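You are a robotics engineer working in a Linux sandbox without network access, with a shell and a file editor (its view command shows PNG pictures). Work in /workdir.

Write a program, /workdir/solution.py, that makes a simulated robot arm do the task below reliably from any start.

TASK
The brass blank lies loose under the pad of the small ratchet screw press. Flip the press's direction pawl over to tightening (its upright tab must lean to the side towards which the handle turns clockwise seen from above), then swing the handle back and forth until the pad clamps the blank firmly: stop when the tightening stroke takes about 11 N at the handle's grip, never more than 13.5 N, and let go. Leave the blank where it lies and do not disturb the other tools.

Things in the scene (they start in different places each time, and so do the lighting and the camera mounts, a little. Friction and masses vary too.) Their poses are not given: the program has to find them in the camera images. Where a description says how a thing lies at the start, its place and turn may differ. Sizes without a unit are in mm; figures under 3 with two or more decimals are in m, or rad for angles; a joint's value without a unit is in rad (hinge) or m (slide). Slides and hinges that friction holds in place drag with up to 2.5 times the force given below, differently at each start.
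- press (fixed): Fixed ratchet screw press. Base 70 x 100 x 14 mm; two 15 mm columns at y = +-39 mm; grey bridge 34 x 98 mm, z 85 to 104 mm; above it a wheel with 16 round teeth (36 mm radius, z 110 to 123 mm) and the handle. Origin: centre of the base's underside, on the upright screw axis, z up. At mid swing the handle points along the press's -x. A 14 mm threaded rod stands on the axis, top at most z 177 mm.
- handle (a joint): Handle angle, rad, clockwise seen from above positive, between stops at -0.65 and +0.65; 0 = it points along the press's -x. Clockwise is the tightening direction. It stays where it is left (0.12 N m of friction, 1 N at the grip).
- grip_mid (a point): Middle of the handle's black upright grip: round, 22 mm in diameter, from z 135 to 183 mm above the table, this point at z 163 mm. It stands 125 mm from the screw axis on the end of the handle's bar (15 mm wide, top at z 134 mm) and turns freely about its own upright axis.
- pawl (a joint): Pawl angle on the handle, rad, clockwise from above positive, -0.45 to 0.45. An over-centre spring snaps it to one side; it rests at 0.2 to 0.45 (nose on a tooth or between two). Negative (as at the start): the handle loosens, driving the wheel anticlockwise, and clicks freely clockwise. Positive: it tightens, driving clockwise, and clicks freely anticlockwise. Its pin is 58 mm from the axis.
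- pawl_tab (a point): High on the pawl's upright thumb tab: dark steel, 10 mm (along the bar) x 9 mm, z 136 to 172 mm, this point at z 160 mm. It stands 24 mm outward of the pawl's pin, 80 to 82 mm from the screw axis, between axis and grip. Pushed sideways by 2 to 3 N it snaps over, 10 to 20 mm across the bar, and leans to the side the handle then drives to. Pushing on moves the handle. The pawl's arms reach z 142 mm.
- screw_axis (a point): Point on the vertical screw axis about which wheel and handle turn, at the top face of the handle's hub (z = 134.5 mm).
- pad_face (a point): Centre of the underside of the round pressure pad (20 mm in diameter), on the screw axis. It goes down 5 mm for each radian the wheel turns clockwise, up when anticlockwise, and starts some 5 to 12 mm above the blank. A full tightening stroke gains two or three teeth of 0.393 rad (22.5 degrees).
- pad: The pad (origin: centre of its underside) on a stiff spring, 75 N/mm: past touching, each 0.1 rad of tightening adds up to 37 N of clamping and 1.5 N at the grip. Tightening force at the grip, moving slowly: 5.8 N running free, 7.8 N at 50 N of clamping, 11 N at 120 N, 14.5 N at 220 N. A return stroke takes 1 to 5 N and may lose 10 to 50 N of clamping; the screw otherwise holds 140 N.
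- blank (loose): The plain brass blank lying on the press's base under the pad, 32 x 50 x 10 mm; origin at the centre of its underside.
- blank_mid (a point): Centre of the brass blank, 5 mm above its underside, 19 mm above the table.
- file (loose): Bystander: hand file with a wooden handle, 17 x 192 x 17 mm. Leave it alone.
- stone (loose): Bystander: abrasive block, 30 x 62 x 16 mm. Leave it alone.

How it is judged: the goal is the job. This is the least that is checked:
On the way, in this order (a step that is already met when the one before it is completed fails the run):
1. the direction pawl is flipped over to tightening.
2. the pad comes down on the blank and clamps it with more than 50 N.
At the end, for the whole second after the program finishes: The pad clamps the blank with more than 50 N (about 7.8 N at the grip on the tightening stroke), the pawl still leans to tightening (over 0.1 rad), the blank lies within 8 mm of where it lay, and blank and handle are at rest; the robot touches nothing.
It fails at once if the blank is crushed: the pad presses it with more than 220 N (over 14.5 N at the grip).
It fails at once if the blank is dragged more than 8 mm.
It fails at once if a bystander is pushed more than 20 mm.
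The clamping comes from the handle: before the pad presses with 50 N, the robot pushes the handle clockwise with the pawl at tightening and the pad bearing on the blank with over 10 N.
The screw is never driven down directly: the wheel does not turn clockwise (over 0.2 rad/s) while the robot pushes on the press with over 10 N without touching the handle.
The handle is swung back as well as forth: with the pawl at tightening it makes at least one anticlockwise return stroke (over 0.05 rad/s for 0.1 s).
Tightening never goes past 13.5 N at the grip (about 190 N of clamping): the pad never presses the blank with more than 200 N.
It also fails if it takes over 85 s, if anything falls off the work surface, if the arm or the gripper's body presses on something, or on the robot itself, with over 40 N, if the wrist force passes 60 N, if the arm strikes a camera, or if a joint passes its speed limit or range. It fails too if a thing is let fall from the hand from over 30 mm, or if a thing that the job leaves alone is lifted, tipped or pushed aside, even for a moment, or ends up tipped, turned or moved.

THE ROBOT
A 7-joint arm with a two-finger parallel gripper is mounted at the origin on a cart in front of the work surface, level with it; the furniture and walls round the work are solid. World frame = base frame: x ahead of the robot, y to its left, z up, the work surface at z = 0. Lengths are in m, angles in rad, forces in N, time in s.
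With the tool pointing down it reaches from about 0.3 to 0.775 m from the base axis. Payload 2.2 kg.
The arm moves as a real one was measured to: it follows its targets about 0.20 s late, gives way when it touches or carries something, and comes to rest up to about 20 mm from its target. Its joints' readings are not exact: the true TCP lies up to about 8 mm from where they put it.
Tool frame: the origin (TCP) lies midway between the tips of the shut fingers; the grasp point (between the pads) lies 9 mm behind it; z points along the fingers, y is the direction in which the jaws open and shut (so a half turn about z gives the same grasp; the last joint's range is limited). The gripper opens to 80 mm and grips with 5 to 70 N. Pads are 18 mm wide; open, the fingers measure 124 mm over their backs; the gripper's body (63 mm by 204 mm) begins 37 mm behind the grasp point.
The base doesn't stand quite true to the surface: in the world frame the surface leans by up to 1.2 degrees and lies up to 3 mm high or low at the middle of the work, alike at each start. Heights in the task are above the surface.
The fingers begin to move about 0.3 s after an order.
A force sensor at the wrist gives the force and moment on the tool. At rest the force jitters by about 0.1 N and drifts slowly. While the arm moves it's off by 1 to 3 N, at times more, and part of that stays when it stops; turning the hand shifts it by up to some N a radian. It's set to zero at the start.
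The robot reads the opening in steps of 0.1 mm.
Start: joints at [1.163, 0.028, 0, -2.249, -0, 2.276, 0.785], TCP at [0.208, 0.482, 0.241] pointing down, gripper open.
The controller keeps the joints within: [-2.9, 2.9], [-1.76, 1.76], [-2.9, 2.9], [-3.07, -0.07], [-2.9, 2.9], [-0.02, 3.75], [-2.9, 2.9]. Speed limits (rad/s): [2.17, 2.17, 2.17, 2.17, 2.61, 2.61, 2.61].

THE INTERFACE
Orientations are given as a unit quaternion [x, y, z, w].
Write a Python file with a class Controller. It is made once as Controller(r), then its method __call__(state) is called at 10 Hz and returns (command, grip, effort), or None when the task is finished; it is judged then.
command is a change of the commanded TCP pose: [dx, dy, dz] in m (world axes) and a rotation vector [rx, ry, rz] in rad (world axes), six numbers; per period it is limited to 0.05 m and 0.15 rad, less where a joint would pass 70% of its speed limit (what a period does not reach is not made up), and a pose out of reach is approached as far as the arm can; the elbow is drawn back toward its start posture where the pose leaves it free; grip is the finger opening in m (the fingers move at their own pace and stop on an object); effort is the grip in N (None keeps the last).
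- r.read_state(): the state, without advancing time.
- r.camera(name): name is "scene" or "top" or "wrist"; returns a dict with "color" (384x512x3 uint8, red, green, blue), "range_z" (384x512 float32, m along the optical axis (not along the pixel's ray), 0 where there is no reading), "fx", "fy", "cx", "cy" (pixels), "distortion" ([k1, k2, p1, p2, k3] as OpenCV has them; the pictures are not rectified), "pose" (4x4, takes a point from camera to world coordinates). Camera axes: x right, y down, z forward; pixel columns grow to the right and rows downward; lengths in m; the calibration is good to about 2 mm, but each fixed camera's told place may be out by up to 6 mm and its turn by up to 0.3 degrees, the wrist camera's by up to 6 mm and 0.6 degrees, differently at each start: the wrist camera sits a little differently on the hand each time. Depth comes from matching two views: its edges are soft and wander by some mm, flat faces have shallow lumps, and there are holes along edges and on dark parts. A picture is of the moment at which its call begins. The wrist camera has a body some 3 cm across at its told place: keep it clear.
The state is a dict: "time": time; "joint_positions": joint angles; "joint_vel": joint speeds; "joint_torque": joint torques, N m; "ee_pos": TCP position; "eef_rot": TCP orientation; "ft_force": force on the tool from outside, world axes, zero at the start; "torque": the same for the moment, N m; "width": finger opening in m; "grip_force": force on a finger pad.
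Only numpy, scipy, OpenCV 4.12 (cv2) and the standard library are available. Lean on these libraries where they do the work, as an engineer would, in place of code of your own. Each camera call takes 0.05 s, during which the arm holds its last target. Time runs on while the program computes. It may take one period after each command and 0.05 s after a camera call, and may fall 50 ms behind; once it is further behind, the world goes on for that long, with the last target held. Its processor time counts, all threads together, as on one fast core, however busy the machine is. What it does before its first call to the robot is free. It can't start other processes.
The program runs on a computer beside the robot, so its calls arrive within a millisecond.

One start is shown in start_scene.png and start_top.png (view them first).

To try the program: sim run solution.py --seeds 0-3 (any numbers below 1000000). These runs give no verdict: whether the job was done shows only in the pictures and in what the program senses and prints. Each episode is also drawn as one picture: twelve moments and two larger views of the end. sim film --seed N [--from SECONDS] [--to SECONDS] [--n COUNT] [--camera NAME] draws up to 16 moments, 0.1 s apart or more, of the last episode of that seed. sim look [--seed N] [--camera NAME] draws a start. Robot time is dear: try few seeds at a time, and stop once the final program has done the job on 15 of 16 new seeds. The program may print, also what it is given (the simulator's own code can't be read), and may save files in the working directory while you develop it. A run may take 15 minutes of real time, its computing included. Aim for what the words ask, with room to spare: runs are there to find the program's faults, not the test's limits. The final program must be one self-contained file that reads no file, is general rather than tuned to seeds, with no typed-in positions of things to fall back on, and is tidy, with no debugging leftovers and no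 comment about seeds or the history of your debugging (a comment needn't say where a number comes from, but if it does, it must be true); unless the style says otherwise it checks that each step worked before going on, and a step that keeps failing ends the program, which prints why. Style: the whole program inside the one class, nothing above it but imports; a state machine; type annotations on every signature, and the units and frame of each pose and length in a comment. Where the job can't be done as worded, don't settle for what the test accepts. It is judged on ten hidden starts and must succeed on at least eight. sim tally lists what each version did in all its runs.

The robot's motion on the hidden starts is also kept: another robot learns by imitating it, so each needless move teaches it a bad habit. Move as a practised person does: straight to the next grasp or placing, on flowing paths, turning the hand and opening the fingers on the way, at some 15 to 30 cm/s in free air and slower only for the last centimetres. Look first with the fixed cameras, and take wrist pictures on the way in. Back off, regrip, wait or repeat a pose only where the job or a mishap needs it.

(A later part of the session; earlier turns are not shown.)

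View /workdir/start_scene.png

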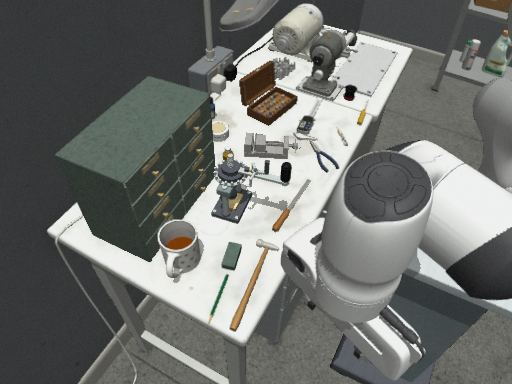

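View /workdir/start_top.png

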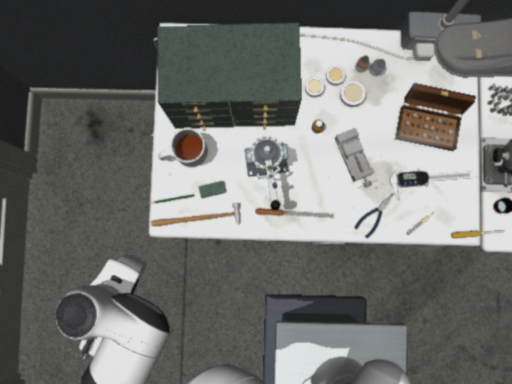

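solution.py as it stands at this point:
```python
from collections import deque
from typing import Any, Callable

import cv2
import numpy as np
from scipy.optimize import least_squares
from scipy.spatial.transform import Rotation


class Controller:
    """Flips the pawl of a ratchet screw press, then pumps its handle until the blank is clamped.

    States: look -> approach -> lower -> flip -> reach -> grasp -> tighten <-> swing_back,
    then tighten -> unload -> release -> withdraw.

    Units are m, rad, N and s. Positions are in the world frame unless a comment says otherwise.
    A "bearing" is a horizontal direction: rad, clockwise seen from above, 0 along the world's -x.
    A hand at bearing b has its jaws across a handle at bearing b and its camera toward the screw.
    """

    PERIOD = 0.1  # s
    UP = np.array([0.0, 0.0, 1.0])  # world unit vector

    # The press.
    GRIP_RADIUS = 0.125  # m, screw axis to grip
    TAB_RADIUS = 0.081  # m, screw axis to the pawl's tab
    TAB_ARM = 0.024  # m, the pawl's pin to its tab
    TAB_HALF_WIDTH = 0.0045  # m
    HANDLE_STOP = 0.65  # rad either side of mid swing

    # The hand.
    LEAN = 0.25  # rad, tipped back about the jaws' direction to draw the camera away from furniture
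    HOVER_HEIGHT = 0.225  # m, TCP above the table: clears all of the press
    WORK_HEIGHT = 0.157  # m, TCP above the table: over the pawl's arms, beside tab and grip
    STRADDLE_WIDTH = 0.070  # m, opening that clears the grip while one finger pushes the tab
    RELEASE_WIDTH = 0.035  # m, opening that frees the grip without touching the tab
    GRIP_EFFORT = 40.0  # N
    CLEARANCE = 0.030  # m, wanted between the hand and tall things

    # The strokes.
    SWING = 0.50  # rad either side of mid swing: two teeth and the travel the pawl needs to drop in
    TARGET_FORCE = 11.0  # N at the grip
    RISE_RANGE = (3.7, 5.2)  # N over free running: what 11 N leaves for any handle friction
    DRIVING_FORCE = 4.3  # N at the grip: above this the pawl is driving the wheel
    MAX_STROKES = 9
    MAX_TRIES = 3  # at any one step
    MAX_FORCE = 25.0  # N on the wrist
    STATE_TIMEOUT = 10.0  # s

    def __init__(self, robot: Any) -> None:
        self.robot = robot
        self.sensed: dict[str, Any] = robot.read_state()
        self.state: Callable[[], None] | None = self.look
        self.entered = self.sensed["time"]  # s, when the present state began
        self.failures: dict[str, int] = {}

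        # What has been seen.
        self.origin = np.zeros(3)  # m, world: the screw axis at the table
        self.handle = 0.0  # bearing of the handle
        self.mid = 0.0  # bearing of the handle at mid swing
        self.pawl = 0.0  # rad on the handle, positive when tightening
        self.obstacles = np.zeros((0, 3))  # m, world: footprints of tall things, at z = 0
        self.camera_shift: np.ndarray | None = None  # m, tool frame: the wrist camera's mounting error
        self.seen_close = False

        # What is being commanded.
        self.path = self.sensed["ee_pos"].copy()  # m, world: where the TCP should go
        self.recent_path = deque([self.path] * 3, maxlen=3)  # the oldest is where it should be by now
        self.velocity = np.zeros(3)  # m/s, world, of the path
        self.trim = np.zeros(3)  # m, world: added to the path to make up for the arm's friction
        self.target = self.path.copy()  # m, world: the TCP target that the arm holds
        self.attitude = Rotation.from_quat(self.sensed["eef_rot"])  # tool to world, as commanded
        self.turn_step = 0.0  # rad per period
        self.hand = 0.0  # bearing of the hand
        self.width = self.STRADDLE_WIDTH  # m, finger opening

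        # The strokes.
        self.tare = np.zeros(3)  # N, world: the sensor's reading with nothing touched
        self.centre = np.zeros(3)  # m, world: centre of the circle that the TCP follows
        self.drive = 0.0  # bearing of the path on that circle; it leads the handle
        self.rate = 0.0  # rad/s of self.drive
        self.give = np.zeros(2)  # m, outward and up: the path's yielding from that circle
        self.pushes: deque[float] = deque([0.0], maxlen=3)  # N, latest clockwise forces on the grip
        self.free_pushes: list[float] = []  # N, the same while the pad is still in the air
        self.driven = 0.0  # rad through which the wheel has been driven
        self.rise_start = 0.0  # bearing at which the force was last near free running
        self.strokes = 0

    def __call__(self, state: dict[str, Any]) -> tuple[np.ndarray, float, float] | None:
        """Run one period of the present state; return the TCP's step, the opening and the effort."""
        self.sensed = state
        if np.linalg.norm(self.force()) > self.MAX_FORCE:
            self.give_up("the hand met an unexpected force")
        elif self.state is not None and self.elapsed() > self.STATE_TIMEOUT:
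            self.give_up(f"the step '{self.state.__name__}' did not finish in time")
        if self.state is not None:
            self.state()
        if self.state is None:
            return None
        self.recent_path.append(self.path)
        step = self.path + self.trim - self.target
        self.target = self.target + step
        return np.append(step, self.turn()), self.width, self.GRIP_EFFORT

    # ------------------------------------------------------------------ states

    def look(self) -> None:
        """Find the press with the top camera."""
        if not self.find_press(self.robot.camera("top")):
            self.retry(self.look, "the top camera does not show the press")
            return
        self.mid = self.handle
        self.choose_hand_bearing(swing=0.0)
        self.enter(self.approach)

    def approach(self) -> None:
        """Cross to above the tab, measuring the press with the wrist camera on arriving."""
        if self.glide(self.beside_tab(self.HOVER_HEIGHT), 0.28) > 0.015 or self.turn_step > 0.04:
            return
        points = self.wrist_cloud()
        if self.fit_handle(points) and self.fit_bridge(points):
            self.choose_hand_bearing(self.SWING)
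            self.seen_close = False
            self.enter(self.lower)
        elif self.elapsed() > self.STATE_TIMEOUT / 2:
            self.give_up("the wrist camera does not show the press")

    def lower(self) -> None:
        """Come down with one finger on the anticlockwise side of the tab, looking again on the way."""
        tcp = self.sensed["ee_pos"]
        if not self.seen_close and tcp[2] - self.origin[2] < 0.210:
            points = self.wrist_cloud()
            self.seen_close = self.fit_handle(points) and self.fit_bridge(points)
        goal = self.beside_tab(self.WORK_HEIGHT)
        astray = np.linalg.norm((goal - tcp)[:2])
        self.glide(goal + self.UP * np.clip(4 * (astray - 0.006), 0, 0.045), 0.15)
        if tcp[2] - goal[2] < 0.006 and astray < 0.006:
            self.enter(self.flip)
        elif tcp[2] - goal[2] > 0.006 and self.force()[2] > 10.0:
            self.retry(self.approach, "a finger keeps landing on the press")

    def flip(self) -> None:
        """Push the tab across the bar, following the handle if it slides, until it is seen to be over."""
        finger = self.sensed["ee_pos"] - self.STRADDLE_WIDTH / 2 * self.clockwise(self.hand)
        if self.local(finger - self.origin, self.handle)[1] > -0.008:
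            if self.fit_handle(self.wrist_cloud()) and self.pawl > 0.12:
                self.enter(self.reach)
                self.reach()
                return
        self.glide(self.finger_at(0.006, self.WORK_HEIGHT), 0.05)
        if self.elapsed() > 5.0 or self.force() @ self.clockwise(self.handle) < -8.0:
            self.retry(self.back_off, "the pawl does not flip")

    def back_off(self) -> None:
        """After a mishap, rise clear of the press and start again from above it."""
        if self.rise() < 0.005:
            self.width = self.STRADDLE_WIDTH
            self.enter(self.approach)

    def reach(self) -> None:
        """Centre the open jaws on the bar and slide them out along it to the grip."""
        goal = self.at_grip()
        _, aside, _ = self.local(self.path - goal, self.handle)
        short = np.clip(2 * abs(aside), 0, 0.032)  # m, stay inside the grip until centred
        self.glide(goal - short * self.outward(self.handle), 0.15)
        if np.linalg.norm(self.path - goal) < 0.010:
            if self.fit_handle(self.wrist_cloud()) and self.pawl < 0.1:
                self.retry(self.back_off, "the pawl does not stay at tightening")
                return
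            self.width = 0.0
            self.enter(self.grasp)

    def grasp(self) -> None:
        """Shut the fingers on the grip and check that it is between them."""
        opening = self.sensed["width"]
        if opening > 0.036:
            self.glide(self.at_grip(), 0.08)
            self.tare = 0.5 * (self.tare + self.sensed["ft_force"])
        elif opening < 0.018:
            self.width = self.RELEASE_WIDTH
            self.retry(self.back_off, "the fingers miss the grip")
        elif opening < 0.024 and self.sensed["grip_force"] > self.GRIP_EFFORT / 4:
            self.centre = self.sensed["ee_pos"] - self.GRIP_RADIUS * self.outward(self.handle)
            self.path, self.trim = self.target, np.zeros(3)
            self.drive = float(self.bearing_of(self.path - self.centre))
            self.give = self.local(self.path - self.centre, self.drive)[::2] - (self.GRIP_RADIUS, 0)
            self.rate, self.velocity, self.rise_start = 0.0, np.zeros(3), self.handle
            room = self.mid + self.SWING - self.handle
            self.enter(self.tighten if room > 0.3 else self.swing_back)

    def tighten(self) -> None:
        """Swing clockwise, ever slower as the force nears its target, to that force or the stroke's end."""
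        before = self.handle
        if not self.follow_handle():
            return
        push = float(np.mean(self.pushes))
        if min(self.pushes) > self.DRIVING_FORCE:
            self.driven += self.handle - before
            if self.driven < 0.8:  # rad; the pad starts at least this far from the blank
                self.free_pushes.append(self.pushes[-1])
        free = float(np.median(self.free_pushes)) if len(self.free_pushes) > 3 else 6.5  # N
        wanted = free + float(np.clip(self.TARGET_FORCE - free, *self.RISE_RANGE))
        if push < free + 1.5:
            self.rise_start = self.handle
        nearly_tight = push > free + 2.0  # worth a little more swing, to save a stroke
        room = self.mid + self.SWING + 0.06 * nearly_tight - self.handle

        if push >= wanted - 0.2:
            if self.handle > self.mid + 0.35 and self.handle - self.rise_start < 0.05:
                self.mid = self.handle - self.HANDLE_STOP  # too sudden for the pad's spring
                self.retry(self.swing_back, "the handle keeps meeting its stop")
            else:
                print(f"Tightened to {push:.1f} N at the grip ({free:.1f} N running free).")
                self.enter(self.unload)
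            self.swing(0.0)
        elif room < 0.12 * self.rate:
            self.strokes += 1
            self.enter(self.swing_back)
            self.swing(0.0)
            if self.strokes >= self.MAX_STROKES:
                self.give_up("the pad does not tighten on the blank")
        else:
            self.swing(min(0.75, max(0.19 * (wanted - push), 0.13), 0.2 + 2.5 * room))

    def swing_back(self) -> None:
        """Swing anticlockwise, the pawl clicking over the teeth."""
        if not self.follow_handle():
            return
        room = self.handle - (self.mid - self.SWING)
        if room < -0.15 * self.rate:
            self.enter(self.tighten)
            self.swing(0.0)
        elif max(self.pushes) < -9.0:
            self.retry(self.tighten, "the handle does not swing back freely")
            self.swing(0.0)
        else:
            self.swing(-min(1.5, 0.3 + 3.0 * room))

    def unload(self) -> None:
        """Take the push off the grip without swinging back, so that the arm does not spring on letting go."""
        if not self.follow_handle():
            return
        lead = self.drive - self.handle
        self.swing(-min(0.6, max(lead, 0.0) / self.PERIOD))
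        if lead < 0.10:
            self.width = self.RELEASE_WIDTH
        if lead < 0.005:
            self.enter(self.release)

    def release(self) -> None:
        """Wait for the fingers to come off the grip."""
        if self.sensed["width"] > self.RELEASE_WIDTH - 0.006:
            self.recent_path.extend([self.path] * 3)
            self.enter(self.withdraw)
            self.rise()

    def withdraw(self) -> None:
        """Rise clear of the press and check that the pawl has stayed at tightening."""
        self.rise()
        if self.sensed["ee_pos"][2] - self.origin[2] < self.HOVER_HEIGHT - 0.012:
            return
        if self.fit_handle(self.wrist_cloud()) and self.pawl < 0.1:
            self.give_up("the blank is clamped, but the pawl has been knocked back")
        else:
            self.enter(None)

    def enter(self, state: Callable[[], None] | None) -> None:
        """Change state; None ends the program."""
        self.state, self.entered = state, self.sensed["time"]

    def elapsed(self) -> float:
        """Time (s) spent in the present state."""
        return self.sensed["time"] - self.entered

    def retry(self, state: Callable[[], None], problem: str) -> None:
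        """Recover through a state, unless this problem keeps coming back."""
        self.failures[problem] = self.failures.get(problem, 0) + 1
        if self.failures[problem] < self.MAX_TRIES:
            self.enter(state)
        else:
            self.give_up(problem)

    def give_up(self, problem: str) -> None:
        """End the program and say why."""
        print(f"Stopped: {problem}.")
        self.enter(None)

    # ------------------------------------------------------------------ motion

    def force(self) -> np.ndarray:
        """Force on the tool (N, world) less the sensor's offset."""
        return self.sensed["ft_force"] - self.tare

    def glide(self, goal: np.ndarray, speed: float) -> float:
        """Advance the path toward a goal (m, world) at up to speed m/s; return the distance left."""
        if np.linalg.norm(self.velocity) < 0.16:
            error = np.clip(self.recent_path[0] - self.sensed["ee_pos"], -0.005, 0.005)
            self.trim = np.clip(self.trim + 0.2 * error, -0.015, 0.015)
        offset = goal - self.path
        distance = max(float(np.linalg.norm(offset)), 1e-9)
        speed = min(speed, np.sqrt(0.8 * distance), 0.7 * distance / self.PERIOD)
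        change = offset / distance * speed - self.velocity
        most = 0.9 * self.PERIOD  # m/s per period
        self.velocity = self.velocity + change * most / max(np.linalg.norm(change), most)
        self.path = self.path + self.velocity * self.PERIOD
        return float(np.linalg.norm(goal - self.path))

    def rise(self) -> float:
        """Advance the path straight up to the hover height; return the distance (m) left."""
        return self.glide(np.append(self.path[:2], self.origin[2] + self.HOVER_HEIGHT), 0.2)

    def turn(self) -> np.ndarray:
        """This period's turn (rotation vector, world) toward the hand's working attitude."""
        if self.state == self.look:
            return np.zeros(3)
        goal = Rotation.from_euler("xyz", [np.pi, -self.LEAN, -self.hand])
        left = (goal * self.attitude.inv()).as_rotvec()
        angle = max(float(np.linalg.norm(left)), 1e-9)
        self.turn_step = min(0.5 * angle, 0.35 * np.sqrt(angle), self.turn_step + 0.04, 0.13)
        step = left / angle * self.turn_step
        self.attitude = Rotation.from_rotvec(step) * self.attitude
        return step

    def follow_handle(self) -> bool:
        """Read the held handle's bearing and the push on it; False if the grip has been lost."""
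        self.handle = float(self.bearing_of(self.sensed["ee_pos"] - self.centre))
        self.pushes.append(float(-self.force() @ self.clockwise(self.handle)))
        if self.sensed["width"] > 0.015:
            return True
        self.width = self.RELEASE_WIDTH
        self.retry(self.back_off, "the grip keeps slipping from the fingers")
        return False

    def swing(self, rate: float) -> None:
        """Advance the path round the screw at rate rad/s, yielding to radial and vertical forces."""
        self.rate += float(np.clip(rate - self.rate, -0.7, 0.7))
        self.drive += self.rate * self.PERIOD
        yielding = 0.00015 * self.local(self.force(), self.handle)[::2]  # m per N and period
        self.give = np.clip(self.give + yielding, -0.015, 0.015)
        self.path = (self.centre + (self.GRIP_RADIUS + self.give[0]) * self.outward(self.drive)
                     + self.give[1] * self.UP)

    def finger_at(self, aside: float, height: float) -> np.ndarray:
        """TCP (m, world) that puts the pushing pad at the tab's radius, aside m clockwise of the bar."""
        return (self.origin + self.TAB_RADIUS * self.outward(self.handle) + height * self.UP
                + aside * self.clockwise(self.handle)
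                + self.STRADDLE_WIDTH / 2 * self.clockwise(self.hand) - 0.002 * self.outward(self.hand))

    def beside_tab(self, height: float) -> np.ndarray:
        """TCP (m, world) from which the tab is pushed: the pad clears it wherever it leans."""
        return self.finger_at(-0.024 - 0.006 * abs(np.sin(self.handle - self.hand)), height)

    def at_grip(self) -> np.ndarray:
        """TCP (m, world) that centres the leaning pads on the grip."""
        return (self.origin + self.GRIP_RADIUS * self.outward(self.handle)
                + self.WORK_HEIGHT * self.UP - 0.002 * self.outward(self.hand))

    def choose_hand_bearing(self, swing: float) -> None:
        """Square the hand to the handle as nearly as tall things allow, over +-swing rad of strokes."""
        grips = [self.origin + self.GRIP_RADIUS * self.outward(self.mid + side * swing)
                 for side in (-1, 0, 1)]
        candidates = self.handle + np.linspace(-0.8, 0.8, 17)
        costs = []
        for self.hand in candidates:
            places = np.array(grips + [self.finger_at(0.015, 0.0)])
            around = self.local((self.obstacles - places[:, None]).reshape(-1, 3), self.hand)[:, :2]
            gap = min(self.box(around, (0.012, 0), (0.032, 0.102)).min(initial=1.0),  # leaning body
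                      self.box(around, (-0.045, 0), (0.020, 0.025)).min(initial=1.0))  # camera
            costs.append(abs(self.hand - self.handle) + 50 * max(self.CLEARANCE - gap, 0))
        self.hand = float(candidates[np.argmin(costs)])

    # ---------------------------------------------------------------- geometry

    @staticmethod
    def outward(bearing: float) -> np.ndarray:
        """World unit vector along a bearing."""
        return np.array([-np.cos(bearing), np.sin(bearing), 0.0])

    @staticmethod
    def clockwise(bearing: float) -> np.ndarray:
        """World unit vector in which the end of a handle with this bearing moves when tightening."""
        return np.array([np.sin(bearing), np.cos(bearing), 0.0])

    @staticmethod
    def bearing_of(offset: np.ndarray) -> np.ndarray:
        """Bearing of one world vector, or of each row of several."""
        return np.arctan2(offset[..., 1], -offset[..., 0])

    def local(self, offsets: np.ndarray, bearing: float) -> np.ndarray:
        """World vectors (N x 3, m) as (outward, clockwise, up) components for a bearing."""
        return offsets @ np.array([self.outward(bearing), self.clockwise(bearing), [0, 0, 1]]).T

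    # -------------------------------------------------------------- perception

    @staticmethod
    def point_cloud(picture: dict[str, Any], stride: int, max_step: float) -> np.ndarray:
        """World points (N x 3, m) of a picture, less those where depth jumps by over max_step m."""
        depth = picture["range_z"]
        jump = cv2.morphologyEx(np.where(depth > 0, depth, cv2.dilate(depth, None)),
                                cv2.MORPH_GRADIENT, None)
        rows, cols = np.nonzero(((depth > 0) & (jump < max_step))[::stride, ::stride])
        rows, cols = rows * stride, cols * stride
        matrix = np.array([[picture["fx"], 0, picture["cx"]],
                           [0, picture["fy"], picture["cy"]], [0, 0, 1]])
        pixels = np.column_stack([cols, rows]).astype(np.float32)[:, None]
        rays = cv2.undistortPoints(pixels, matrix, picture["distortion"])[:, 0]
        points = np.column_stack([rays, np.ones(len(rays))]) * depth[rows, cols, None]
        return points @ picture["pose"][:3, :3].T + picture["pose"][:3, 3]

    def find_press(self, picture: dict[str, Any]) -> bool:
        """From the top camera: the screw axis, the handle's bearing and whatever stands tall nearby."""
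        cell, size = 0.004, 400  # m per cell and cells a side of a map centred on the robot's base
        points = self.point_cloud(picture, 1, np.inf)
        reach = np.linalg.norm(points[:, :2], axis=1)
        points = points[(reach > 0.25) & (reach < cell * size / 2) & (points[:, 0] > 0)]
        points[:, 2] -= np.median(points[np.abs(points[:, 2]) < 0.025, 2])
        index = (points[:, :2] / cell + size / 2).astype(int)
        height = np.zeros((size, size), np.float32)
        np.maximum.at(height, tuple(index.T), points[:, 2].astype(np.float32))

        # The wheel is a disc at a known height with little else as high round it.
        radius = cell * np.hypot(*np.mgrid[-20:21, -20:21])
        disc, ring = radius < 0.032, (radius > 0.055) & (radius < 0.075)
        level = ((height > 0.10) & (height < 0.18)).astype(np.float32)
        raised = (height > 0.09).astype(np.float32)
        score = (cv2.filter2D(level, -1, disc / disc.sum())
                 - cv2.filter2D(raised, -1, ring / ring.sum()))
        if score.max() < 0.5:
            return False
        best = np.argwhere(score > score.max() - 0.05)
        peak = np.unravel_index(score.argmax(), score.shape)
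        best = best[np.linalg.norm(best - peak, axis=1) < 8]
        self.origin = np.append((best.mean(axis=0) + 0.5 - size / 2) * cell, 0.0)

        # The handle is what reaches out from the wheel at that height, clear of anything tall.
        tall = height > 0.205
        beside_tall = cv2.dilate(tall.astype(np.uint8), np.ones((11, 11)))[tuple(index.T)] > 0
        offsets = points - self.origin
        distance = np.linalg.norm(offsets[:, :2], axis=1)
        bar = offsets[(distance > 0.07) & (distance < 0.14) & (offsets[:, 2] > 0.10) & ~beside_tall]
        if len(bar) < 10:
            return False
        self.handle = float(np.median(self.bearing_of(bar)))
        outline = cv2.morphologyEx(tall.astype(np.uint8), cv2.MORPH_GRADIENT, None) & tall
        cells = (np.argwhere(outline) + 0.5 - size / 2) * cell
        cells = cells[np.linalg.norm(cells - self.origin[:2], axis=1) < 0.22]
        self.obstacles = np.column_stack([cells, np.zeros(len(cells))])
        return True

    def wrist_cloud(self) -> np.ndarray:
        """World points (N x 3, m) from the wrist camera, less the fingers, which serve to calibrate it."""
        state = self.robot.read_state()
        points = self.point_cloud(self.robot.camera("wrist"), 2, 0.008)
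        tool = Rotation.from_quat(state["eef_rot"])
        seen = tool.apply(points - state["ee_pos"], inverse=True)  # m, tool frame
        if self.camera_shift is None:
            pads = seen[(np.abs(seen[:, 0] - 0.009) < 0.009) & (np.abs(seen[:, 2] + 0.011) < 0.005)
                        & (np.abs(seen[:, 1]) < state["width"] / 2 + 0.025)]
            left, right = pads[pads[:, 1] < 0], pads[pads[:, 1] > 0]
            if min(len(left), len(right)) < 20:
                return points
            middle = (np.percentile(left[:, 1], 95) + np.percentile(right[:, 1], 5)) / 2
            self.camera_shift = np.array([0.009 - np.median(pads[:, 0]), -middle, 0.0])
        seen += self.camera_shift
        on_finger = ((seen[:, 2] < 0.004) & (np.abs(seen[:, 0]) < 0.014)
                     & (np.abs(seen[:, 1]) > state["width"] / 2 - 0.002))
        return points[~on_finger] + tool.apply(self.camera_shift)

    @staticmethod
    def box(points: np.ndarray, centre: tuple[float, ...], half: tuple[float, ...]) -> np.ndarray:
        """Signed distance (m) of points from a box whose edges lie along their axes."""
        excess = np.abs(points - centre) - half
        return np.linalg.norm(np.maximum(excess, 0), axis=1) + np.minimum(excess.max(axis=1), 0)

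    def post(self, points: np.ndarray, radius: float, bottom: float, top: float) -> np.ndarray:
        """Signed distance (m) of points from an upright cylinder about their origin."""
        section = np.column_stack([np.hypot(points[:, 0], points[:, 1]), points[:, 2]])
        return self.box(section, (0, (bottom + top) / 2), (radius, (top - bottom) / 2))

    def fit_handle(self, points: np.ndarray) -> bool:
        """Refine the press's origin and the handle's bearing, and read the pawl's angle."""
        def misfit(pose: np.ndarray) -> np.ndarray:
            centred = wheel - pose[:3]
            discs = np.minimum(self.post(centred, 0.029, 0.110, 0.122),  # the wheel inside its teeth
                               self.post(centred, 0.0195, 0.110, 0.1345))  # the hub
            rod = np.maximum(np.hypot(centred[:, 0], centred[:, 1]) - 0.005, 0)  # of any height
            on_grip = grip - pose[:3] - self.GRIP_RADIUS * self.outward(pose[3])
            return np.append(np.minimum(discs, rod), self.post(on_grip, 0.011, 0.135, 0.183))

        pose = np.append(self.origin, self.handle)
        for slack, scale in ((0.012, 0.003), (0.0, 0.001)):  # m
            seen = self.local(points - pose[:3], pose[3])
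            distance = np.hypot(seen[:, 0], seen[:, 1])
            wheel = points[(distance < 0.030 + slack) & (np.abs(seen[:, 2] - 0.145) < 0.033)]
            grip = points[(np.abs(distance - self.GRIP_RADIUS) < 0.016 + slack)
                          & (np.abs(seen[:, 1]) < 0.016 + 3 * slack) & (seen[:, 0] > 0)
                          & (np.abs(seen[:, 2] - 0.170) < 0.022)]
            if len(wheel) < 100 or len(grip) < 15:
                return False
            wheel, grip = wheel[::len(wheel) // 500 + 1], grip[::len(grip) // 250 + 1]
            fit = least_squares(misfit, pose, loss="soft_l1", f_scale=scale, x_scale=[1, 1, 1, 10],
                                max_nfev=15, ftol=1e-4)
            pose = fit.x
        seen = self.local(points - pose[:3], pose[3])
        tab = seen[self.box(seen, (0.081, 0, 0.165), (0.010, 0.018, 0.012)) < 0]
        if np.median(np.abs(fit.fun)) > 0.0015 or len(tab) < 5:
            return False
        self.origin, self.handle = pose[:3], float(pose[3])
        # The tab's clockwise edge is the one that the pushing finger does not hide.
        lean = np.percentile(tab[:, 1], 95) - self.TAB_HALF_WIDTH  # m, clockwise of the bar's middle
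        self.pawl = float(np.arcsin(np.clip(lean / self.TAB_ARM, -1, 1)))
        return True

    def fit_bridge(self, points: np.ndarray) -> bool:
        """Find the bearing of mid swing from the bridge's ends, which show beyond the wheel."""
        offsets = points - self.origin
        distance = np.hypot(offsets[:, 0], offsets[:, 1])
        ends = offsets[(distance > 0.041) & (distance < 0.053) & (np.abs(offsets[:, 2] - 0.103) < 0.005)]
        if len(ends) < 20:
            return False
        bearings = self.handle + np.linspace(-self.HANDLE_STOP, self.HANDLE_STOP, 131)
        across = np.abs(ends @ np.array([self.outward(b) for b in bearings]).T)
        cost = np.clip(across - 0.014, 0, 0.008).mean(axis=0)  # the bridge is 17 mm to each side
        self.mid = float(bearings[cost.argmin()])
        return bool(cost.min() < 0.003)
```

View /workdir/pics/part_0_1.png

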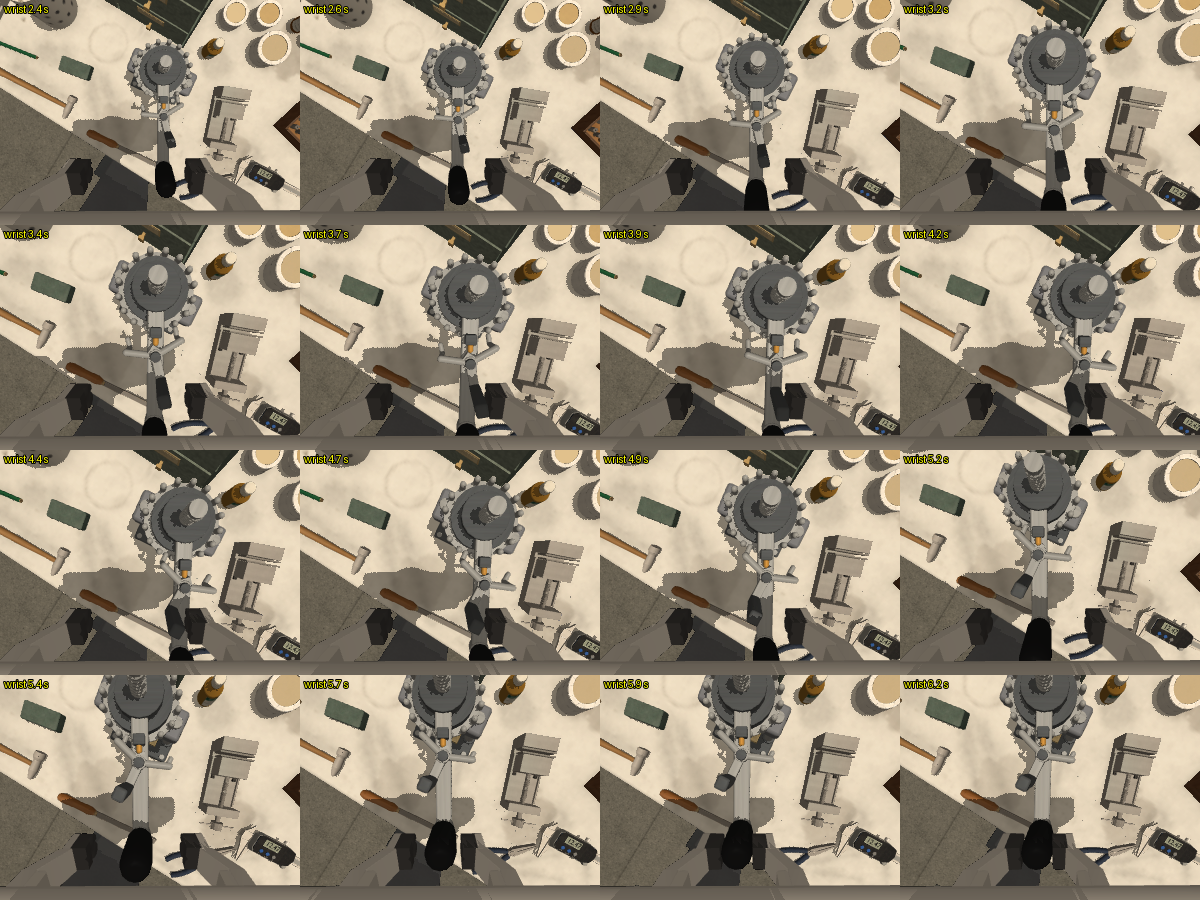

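```bash
cd /workdir; python3 - <<'E'
s=open('solution.py').read()
def rep(a,b):
    global s
    assert s.count(a)==1,a
    s=s.replace(a,b)
rep('''            on_grip = grip - pose[:3] - self.GRIP_RADIUS * self.outward(pose[3])
            return np.append(np.minimum(discs, rod), self.post(on_grip, 0.011, 0.135, 0.183))
''','''            along = self.local(end - pose[:3], pose[3]) - (self.GRIP_RADIUS, 0, 0)
            bar = self.box(along, (-0.02, 0, 0.1275), (0.025, 0.0065, 0.004))
            grip = self.post(along, 0.011, 0.130, 0.183)
            return np.append(np.minimum(discs, rod), np.minimum(bar, grip))
''')
rep('''            grip = points[(np.abs(distance - self.GRIP_RADIUS) < 0.016 + slack)
                          & (np.abs(seen[:, 1]) < 0.016 + 3 * slack) & (seen[:, 0] > 0)
                          & (np.abs(seen[:, 2] - 0.170) < 0.022)]
            if len(wheel) < 100 or len(grip) < 15:
                return False
            wheel, grip = wheel[::len(wheel) // 500 + 1], grip[::len(grip) // 250 + 1]
''','''            end = points[(distance > 0.098) & (distance < 0.140 + slack) & (seen[:, 0] > 0)
                         & (np.abs(seen[:, 1]) < 0.015 + 2 * slack) & (np.abs(seen[:, 2] - 0.158) < 0.034)]
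            if len(wheel) < 100 or len(end) < 30:
                return False
            wheel, end = wheel[::len(wheel) // 500 + 1], end[::len(end) // 300 + 1]
''')
rep('''        on_finger = ((seen[:, 2] < 0.004) & (np.abs(seen[:, 0]) < 0.014)
                     & (np.abs(seen[:, 1]) > state["width"] / 2 - 0.002))
        return points[~on_finger] +''','''        on_hand = (seen[:, 2] < -0.040) | ((seen[:, 2] < 0.004) & (np.abs(seen[:, 0]) < 0.014)
                                           & (np.abs(seen[:, 1]) > state["width"] / 2 - 0.002))
        return points[~on_hand] +''')
rep("less the fingers, which serve to calibrate it","less the hand, whose pads serve to calibrate it")
rep("self.pawl > 0.12","self.pawl > 0.1")
s=s.replace("self.pawl < 0.1:","self.pawl < 0:")
rep("MAX_FORCE = 25.0","MAX_FORCE = 35.0")
rep("    MAX_STROKES = 9\n","    ARM_STIFFNESS = 55.0  # N at the grip for each rad by which the path leads the handle\n    MAX_STROKES = 9\n")
rep("self.path, self.trim = self.target, np.zeros(3)","self.path, self.trim = (self.target + self.sensed[\"ee_pos\"]) / 2, np.zeros(3)")
rep("0.00015 *","0.00005 *")
rep(" + self.STRADDLE_WIDTH / 2 * self.clockwise(self.hand) - 0.002 * self.outward(self.hand))"," + self.STRADDLE_WIDTH / 2 * self.clockwise(self.hand))")
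rep("self.trim + 0.2 * error","self.trim + 0.25 * error")
a=s.index("        room = self.mid + self.SWING + 0.06"); b=s.index("    def unload")
s=s[:a]+'''        room = self.mid + self.SWING + 0.06 * nearly_tight + push / self.ARM_STIFFNESS - self.drive
        creeping = abs(self.handle - before) < 0.2 * self.PERIOD  # only then is the force read well

        if push >= wanted - 0.3 and creeping:
            if self.handle > self.mid + 0.35 and self.handle - self.rise_start < 0.05:
                self.mid = self.handle - self.HANDLE_STOP  # too sudden for the pad's spring
                self.retry(self.swing_back, "the handle keeps meeting its stop")
            else:
                print(f"Tightened to {push:.1f} N at the grip ({free:.1f} N running free).")
                self.enter(self.unload)
            self.swing(0.0)
        elif push >= wanted - 0.3:
            self.swing(0.0)
        elif room > 0.01 or (nearly_tight and not creeping):
            self.swing(min(0.75, max(0.19 * (wanted - push), 0.15), max(room, 0.0) / self.PERIOD))
        elif self.strokes < self.MAX_STROKES:
            self.strokes += 1
            self.enter(self.swing_back)
            self.swing(0.0)
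        else:
            self.give_up("the pad does not tighten on the blank")

    def swing_back(self) -> None:
        """Swing anticlockwise, the pawl clicking over the teeth."""
        if not self.follow_handle():
            return
        room = self.drive - (self.mid - self.SWING - 3.0 / self.ARM_STIFFNESS)  # it takes about 3 N
        if max(self.pushes) < -9.0:
            self.retry(self.tighten, "the handle does not swing back freely")
        elif room < 0.01:
            self.enter(self.tighten)
        self.swing(-min(1.2, np.sqrt(6.0 * max(room, 0.0)), max(room, 0.0) / self.PERIOD))

'''+s[b:]
open('solution.py','w').write(s)
E
cat solution.py devtail.py > dev.py; sim run dev.py --seeds 10-13
```

```text
seed 10: ran (17.35 s)
  peaks (forces smoothed over 0.04 s; joint_speed as a share of its limit): {'wrist_N': 12.99, 'joint_speed': 0.38}
  printed:
    Tightened to 11.9 N at the grip (6.7 N running free).
    r5609_1231 hand 0.53 gap 0.041 driven 1.82 tare [ 0.7  0.5 -0. ] shift [4.2 2.2 0. ] {}
    1.8 approach fit 1 o [559.6 123.5   0.7] h 0.634 pawl -0.32 mid 1 0.244
    2.3 lower fit 1 o [560.6 122.3   0.6] h 0.630 pawl -0.33 mid 1 0.230
    3.6 flip fit 1 o [559.7 123.    0.6] h 0.631 pawl -0.06
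    3.8 flip fit 1 o [5.599e+02 1.231e+02 5.000e-01] h 0.638 pawl 0.24
    4.3 reach fit 1 o [559.7 123.    0.7] h 0.674 pawl 0.27
    16.0 withdraw fit 1 o [560.9 123.2   0.7] h 0.717 pawl 0.38
    approach@0.1(0.00) lower@1.9(0.39) flip@3.0(0.40) reach@4.0(0.41) grasp@4.5(0.44) swing_back@5.4(0.44) tighten@6.5(-0.50) swing_back@8.2(0.41) tighten@9.4(-0.46) swing_back@11.1(0.41) tighten@12.3(-0.47) unload@14.6(0.52) release@15.3(0.50) withdraw@15.4(0.50)
    range -0.53 0.52 maxpush 12.4
seed 11: ran (14.95 s)
  peaks (forces smoothed over 0.04 s; joint_speed as a share of its limit): {'wrist_N': 12.98, 'joint_speed': 0.4}
  printed:
    Tightened to 11.4 N at the grip (6.9 N running free).
    r5295_1180 hand 0.33 gap 0.077 driven 1.06 tare [-1.3  0.8 -0.1] shift [ 4.5 -2.2  0. ] {}
    1.6 approach fit 1 o [529.  118.6   4.3] h 0.334 pawl -0.17 mid 1 0.234
    2.2 lower fit 1 o [529.9 117.8   3.7] h 0.340 pawl -0.27 mid 1 0.220
    3.6 flip fit 1 o [530.1 119.1   3. ] h 0.332 pawl -0.03
    3.8 flip fit 1 o [530.3 119.5   3.1] h 0.329 pawl 0.38
    4.3 reach fit 1 o [529.7 119.3   2.8] h 0.337 pawl 0.39
    13.6 withdraw fit 1 o [529.5 118.1   3.9] h 0.287 pawl 0.37
    approach@0.1(0.00) lower@1.8(0.10) flip@3.0(0.12) reach@4.0(0.11) grasp@4.5(0.12) tighten@5.4(0.12) swing_back@6.3(0.45) tighten@7.5(-0.46) swing_back@9.2(0.40) tighten@10.4(-0.47) unload@12.1(0.12) release@12.8(0.10) withdraw@13.0(0.10)
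    range -0.52 0.49 maxpush 11.9
seed 12: ran (15.0 s)
  peaks (forces smoothed over 0.04 s; joint_speed as a share of its limit): {'wrist_N': 12.49, 'joint_speed': 0.38}
  printed:
    Tightened to 11.5 N at the grip (6.3 N running free).
    r5165_1161 hand 0.79 gap 0.019 driven 1.27 tare [ 0.2  1.2 -0.2] shift [-2.5 -1.   0. ] {}
    1.9 approach fit 1 o [515.9 115.7   8.6] h 0.985 pawl -0.30 mid 1 0.675
    2.3 lower fit 1 o [516.3 115.2   8.3] h 0.985 pawl -0.31 mid 1 0.665
    3.5 flip fit 1 o [515.9 115.2   7.6] h 1.024 pawl -0.20
    3.7 flip fit 1 o [515.8 115.2   7.6] h 1.104 pawl -0.20
    3.9 flip fit 1 o [515.9 115.    7.6] h 1.171 pawl -0.21
    4.0 flip fit 1 o [516.4 115.    7.6] h 1.232 pawl -0.21
    4.2 flip fit 1 o [516.1 115.    7.5] h 1.298 pawl -0.20
    4.3 flip fit 1 o [516.2 115.1   7.3] h 1.312 pawl -0.01
    4.5 flip fit 1 o [516.4 115.    7.4] h 1.310 pawl 0.22
    4.9 reach fit 1 o [516.1 115.    7.4] h 1.313 pawl 0.21
    13.7 withdraw fit 1 o [516.6 116.1   8.4] h 1.156 pawl 0.30
    approach@0.1(0.00) lower@2.0(0.31) flip@3.0(0.32) reach@4.6(0.65) grasp@5.0(0.65) swing_back@6.0(0.65) tighten@7.2(-0.42) swing_back@8.8(0.41) tighten@10.1(-0.45) unload@12.2(0.53) release@12.9(0.51) withdraw@13.1(0.51)
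    range -0.51 0.65 maxpush 12.4
seed 13: ran (14.25 s)
  peaks (forces smoothed over 0.04 s; joint_speed as a share of its limit): {'wrist_N': 12.8, 'joint_speed': 0.4}
  printed:
    Tightened to 11.2 N at the grip (6.9 N running free).
    r5301_1228 hand 0.33 gap 0.085 driven 1.25 tare [ 0.9  1.4 -0.2] shift [ 0.3 -3.9  0. ] {}
    1.6 approach fit 1 o [531.1 123.8   8.1] h 0.328 pawl -0.22 mid 1 -0.072
    2.2 lower fit 1 o [531.1 122.6   7.1] h 0.339 pawl -0.25 mid 1 -0.091
    3.5 flip fit 1 o [530.5 124.2   6.8] h 0.330 pawl -0.08
    3.6 flip fit 1 o [530.7 124.3   6.9] h 0.328 pawl 0.31
    4.2 reach fit 1 o [530.3 124.3   6.8] h 0.336 pawl 0.41
    12.9 withdraw fit 1 o [530.2 122.9   7.8] h 0.377 pawl 0.26
    approach@0.1(0.00) lower@1.8(0.40) flip@2.9(0.43) reach@3.8(0.42) grasp@4.3(0.43) swing_back@5.2(0.43) tighten@6.2(-0.42) swing_back@8.0(0.42) tighten@9.2(-0.43) unload@11.4(0.48) release@12.1(0.46) withdraw@12.3(0.46)
    range -0.47 0.48 maxpush 12.0
seed 10 drawn, picture: /workdir/pics/film_39_10.png
seed 11 drawn, picture: /workdir/pics/film_39_11.png
seed 12 drawn, picture: /workdir/pics/film_39_12.png
seed 13 drawn, picture: /workdir/pics/film_39_13.png
4 run
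```

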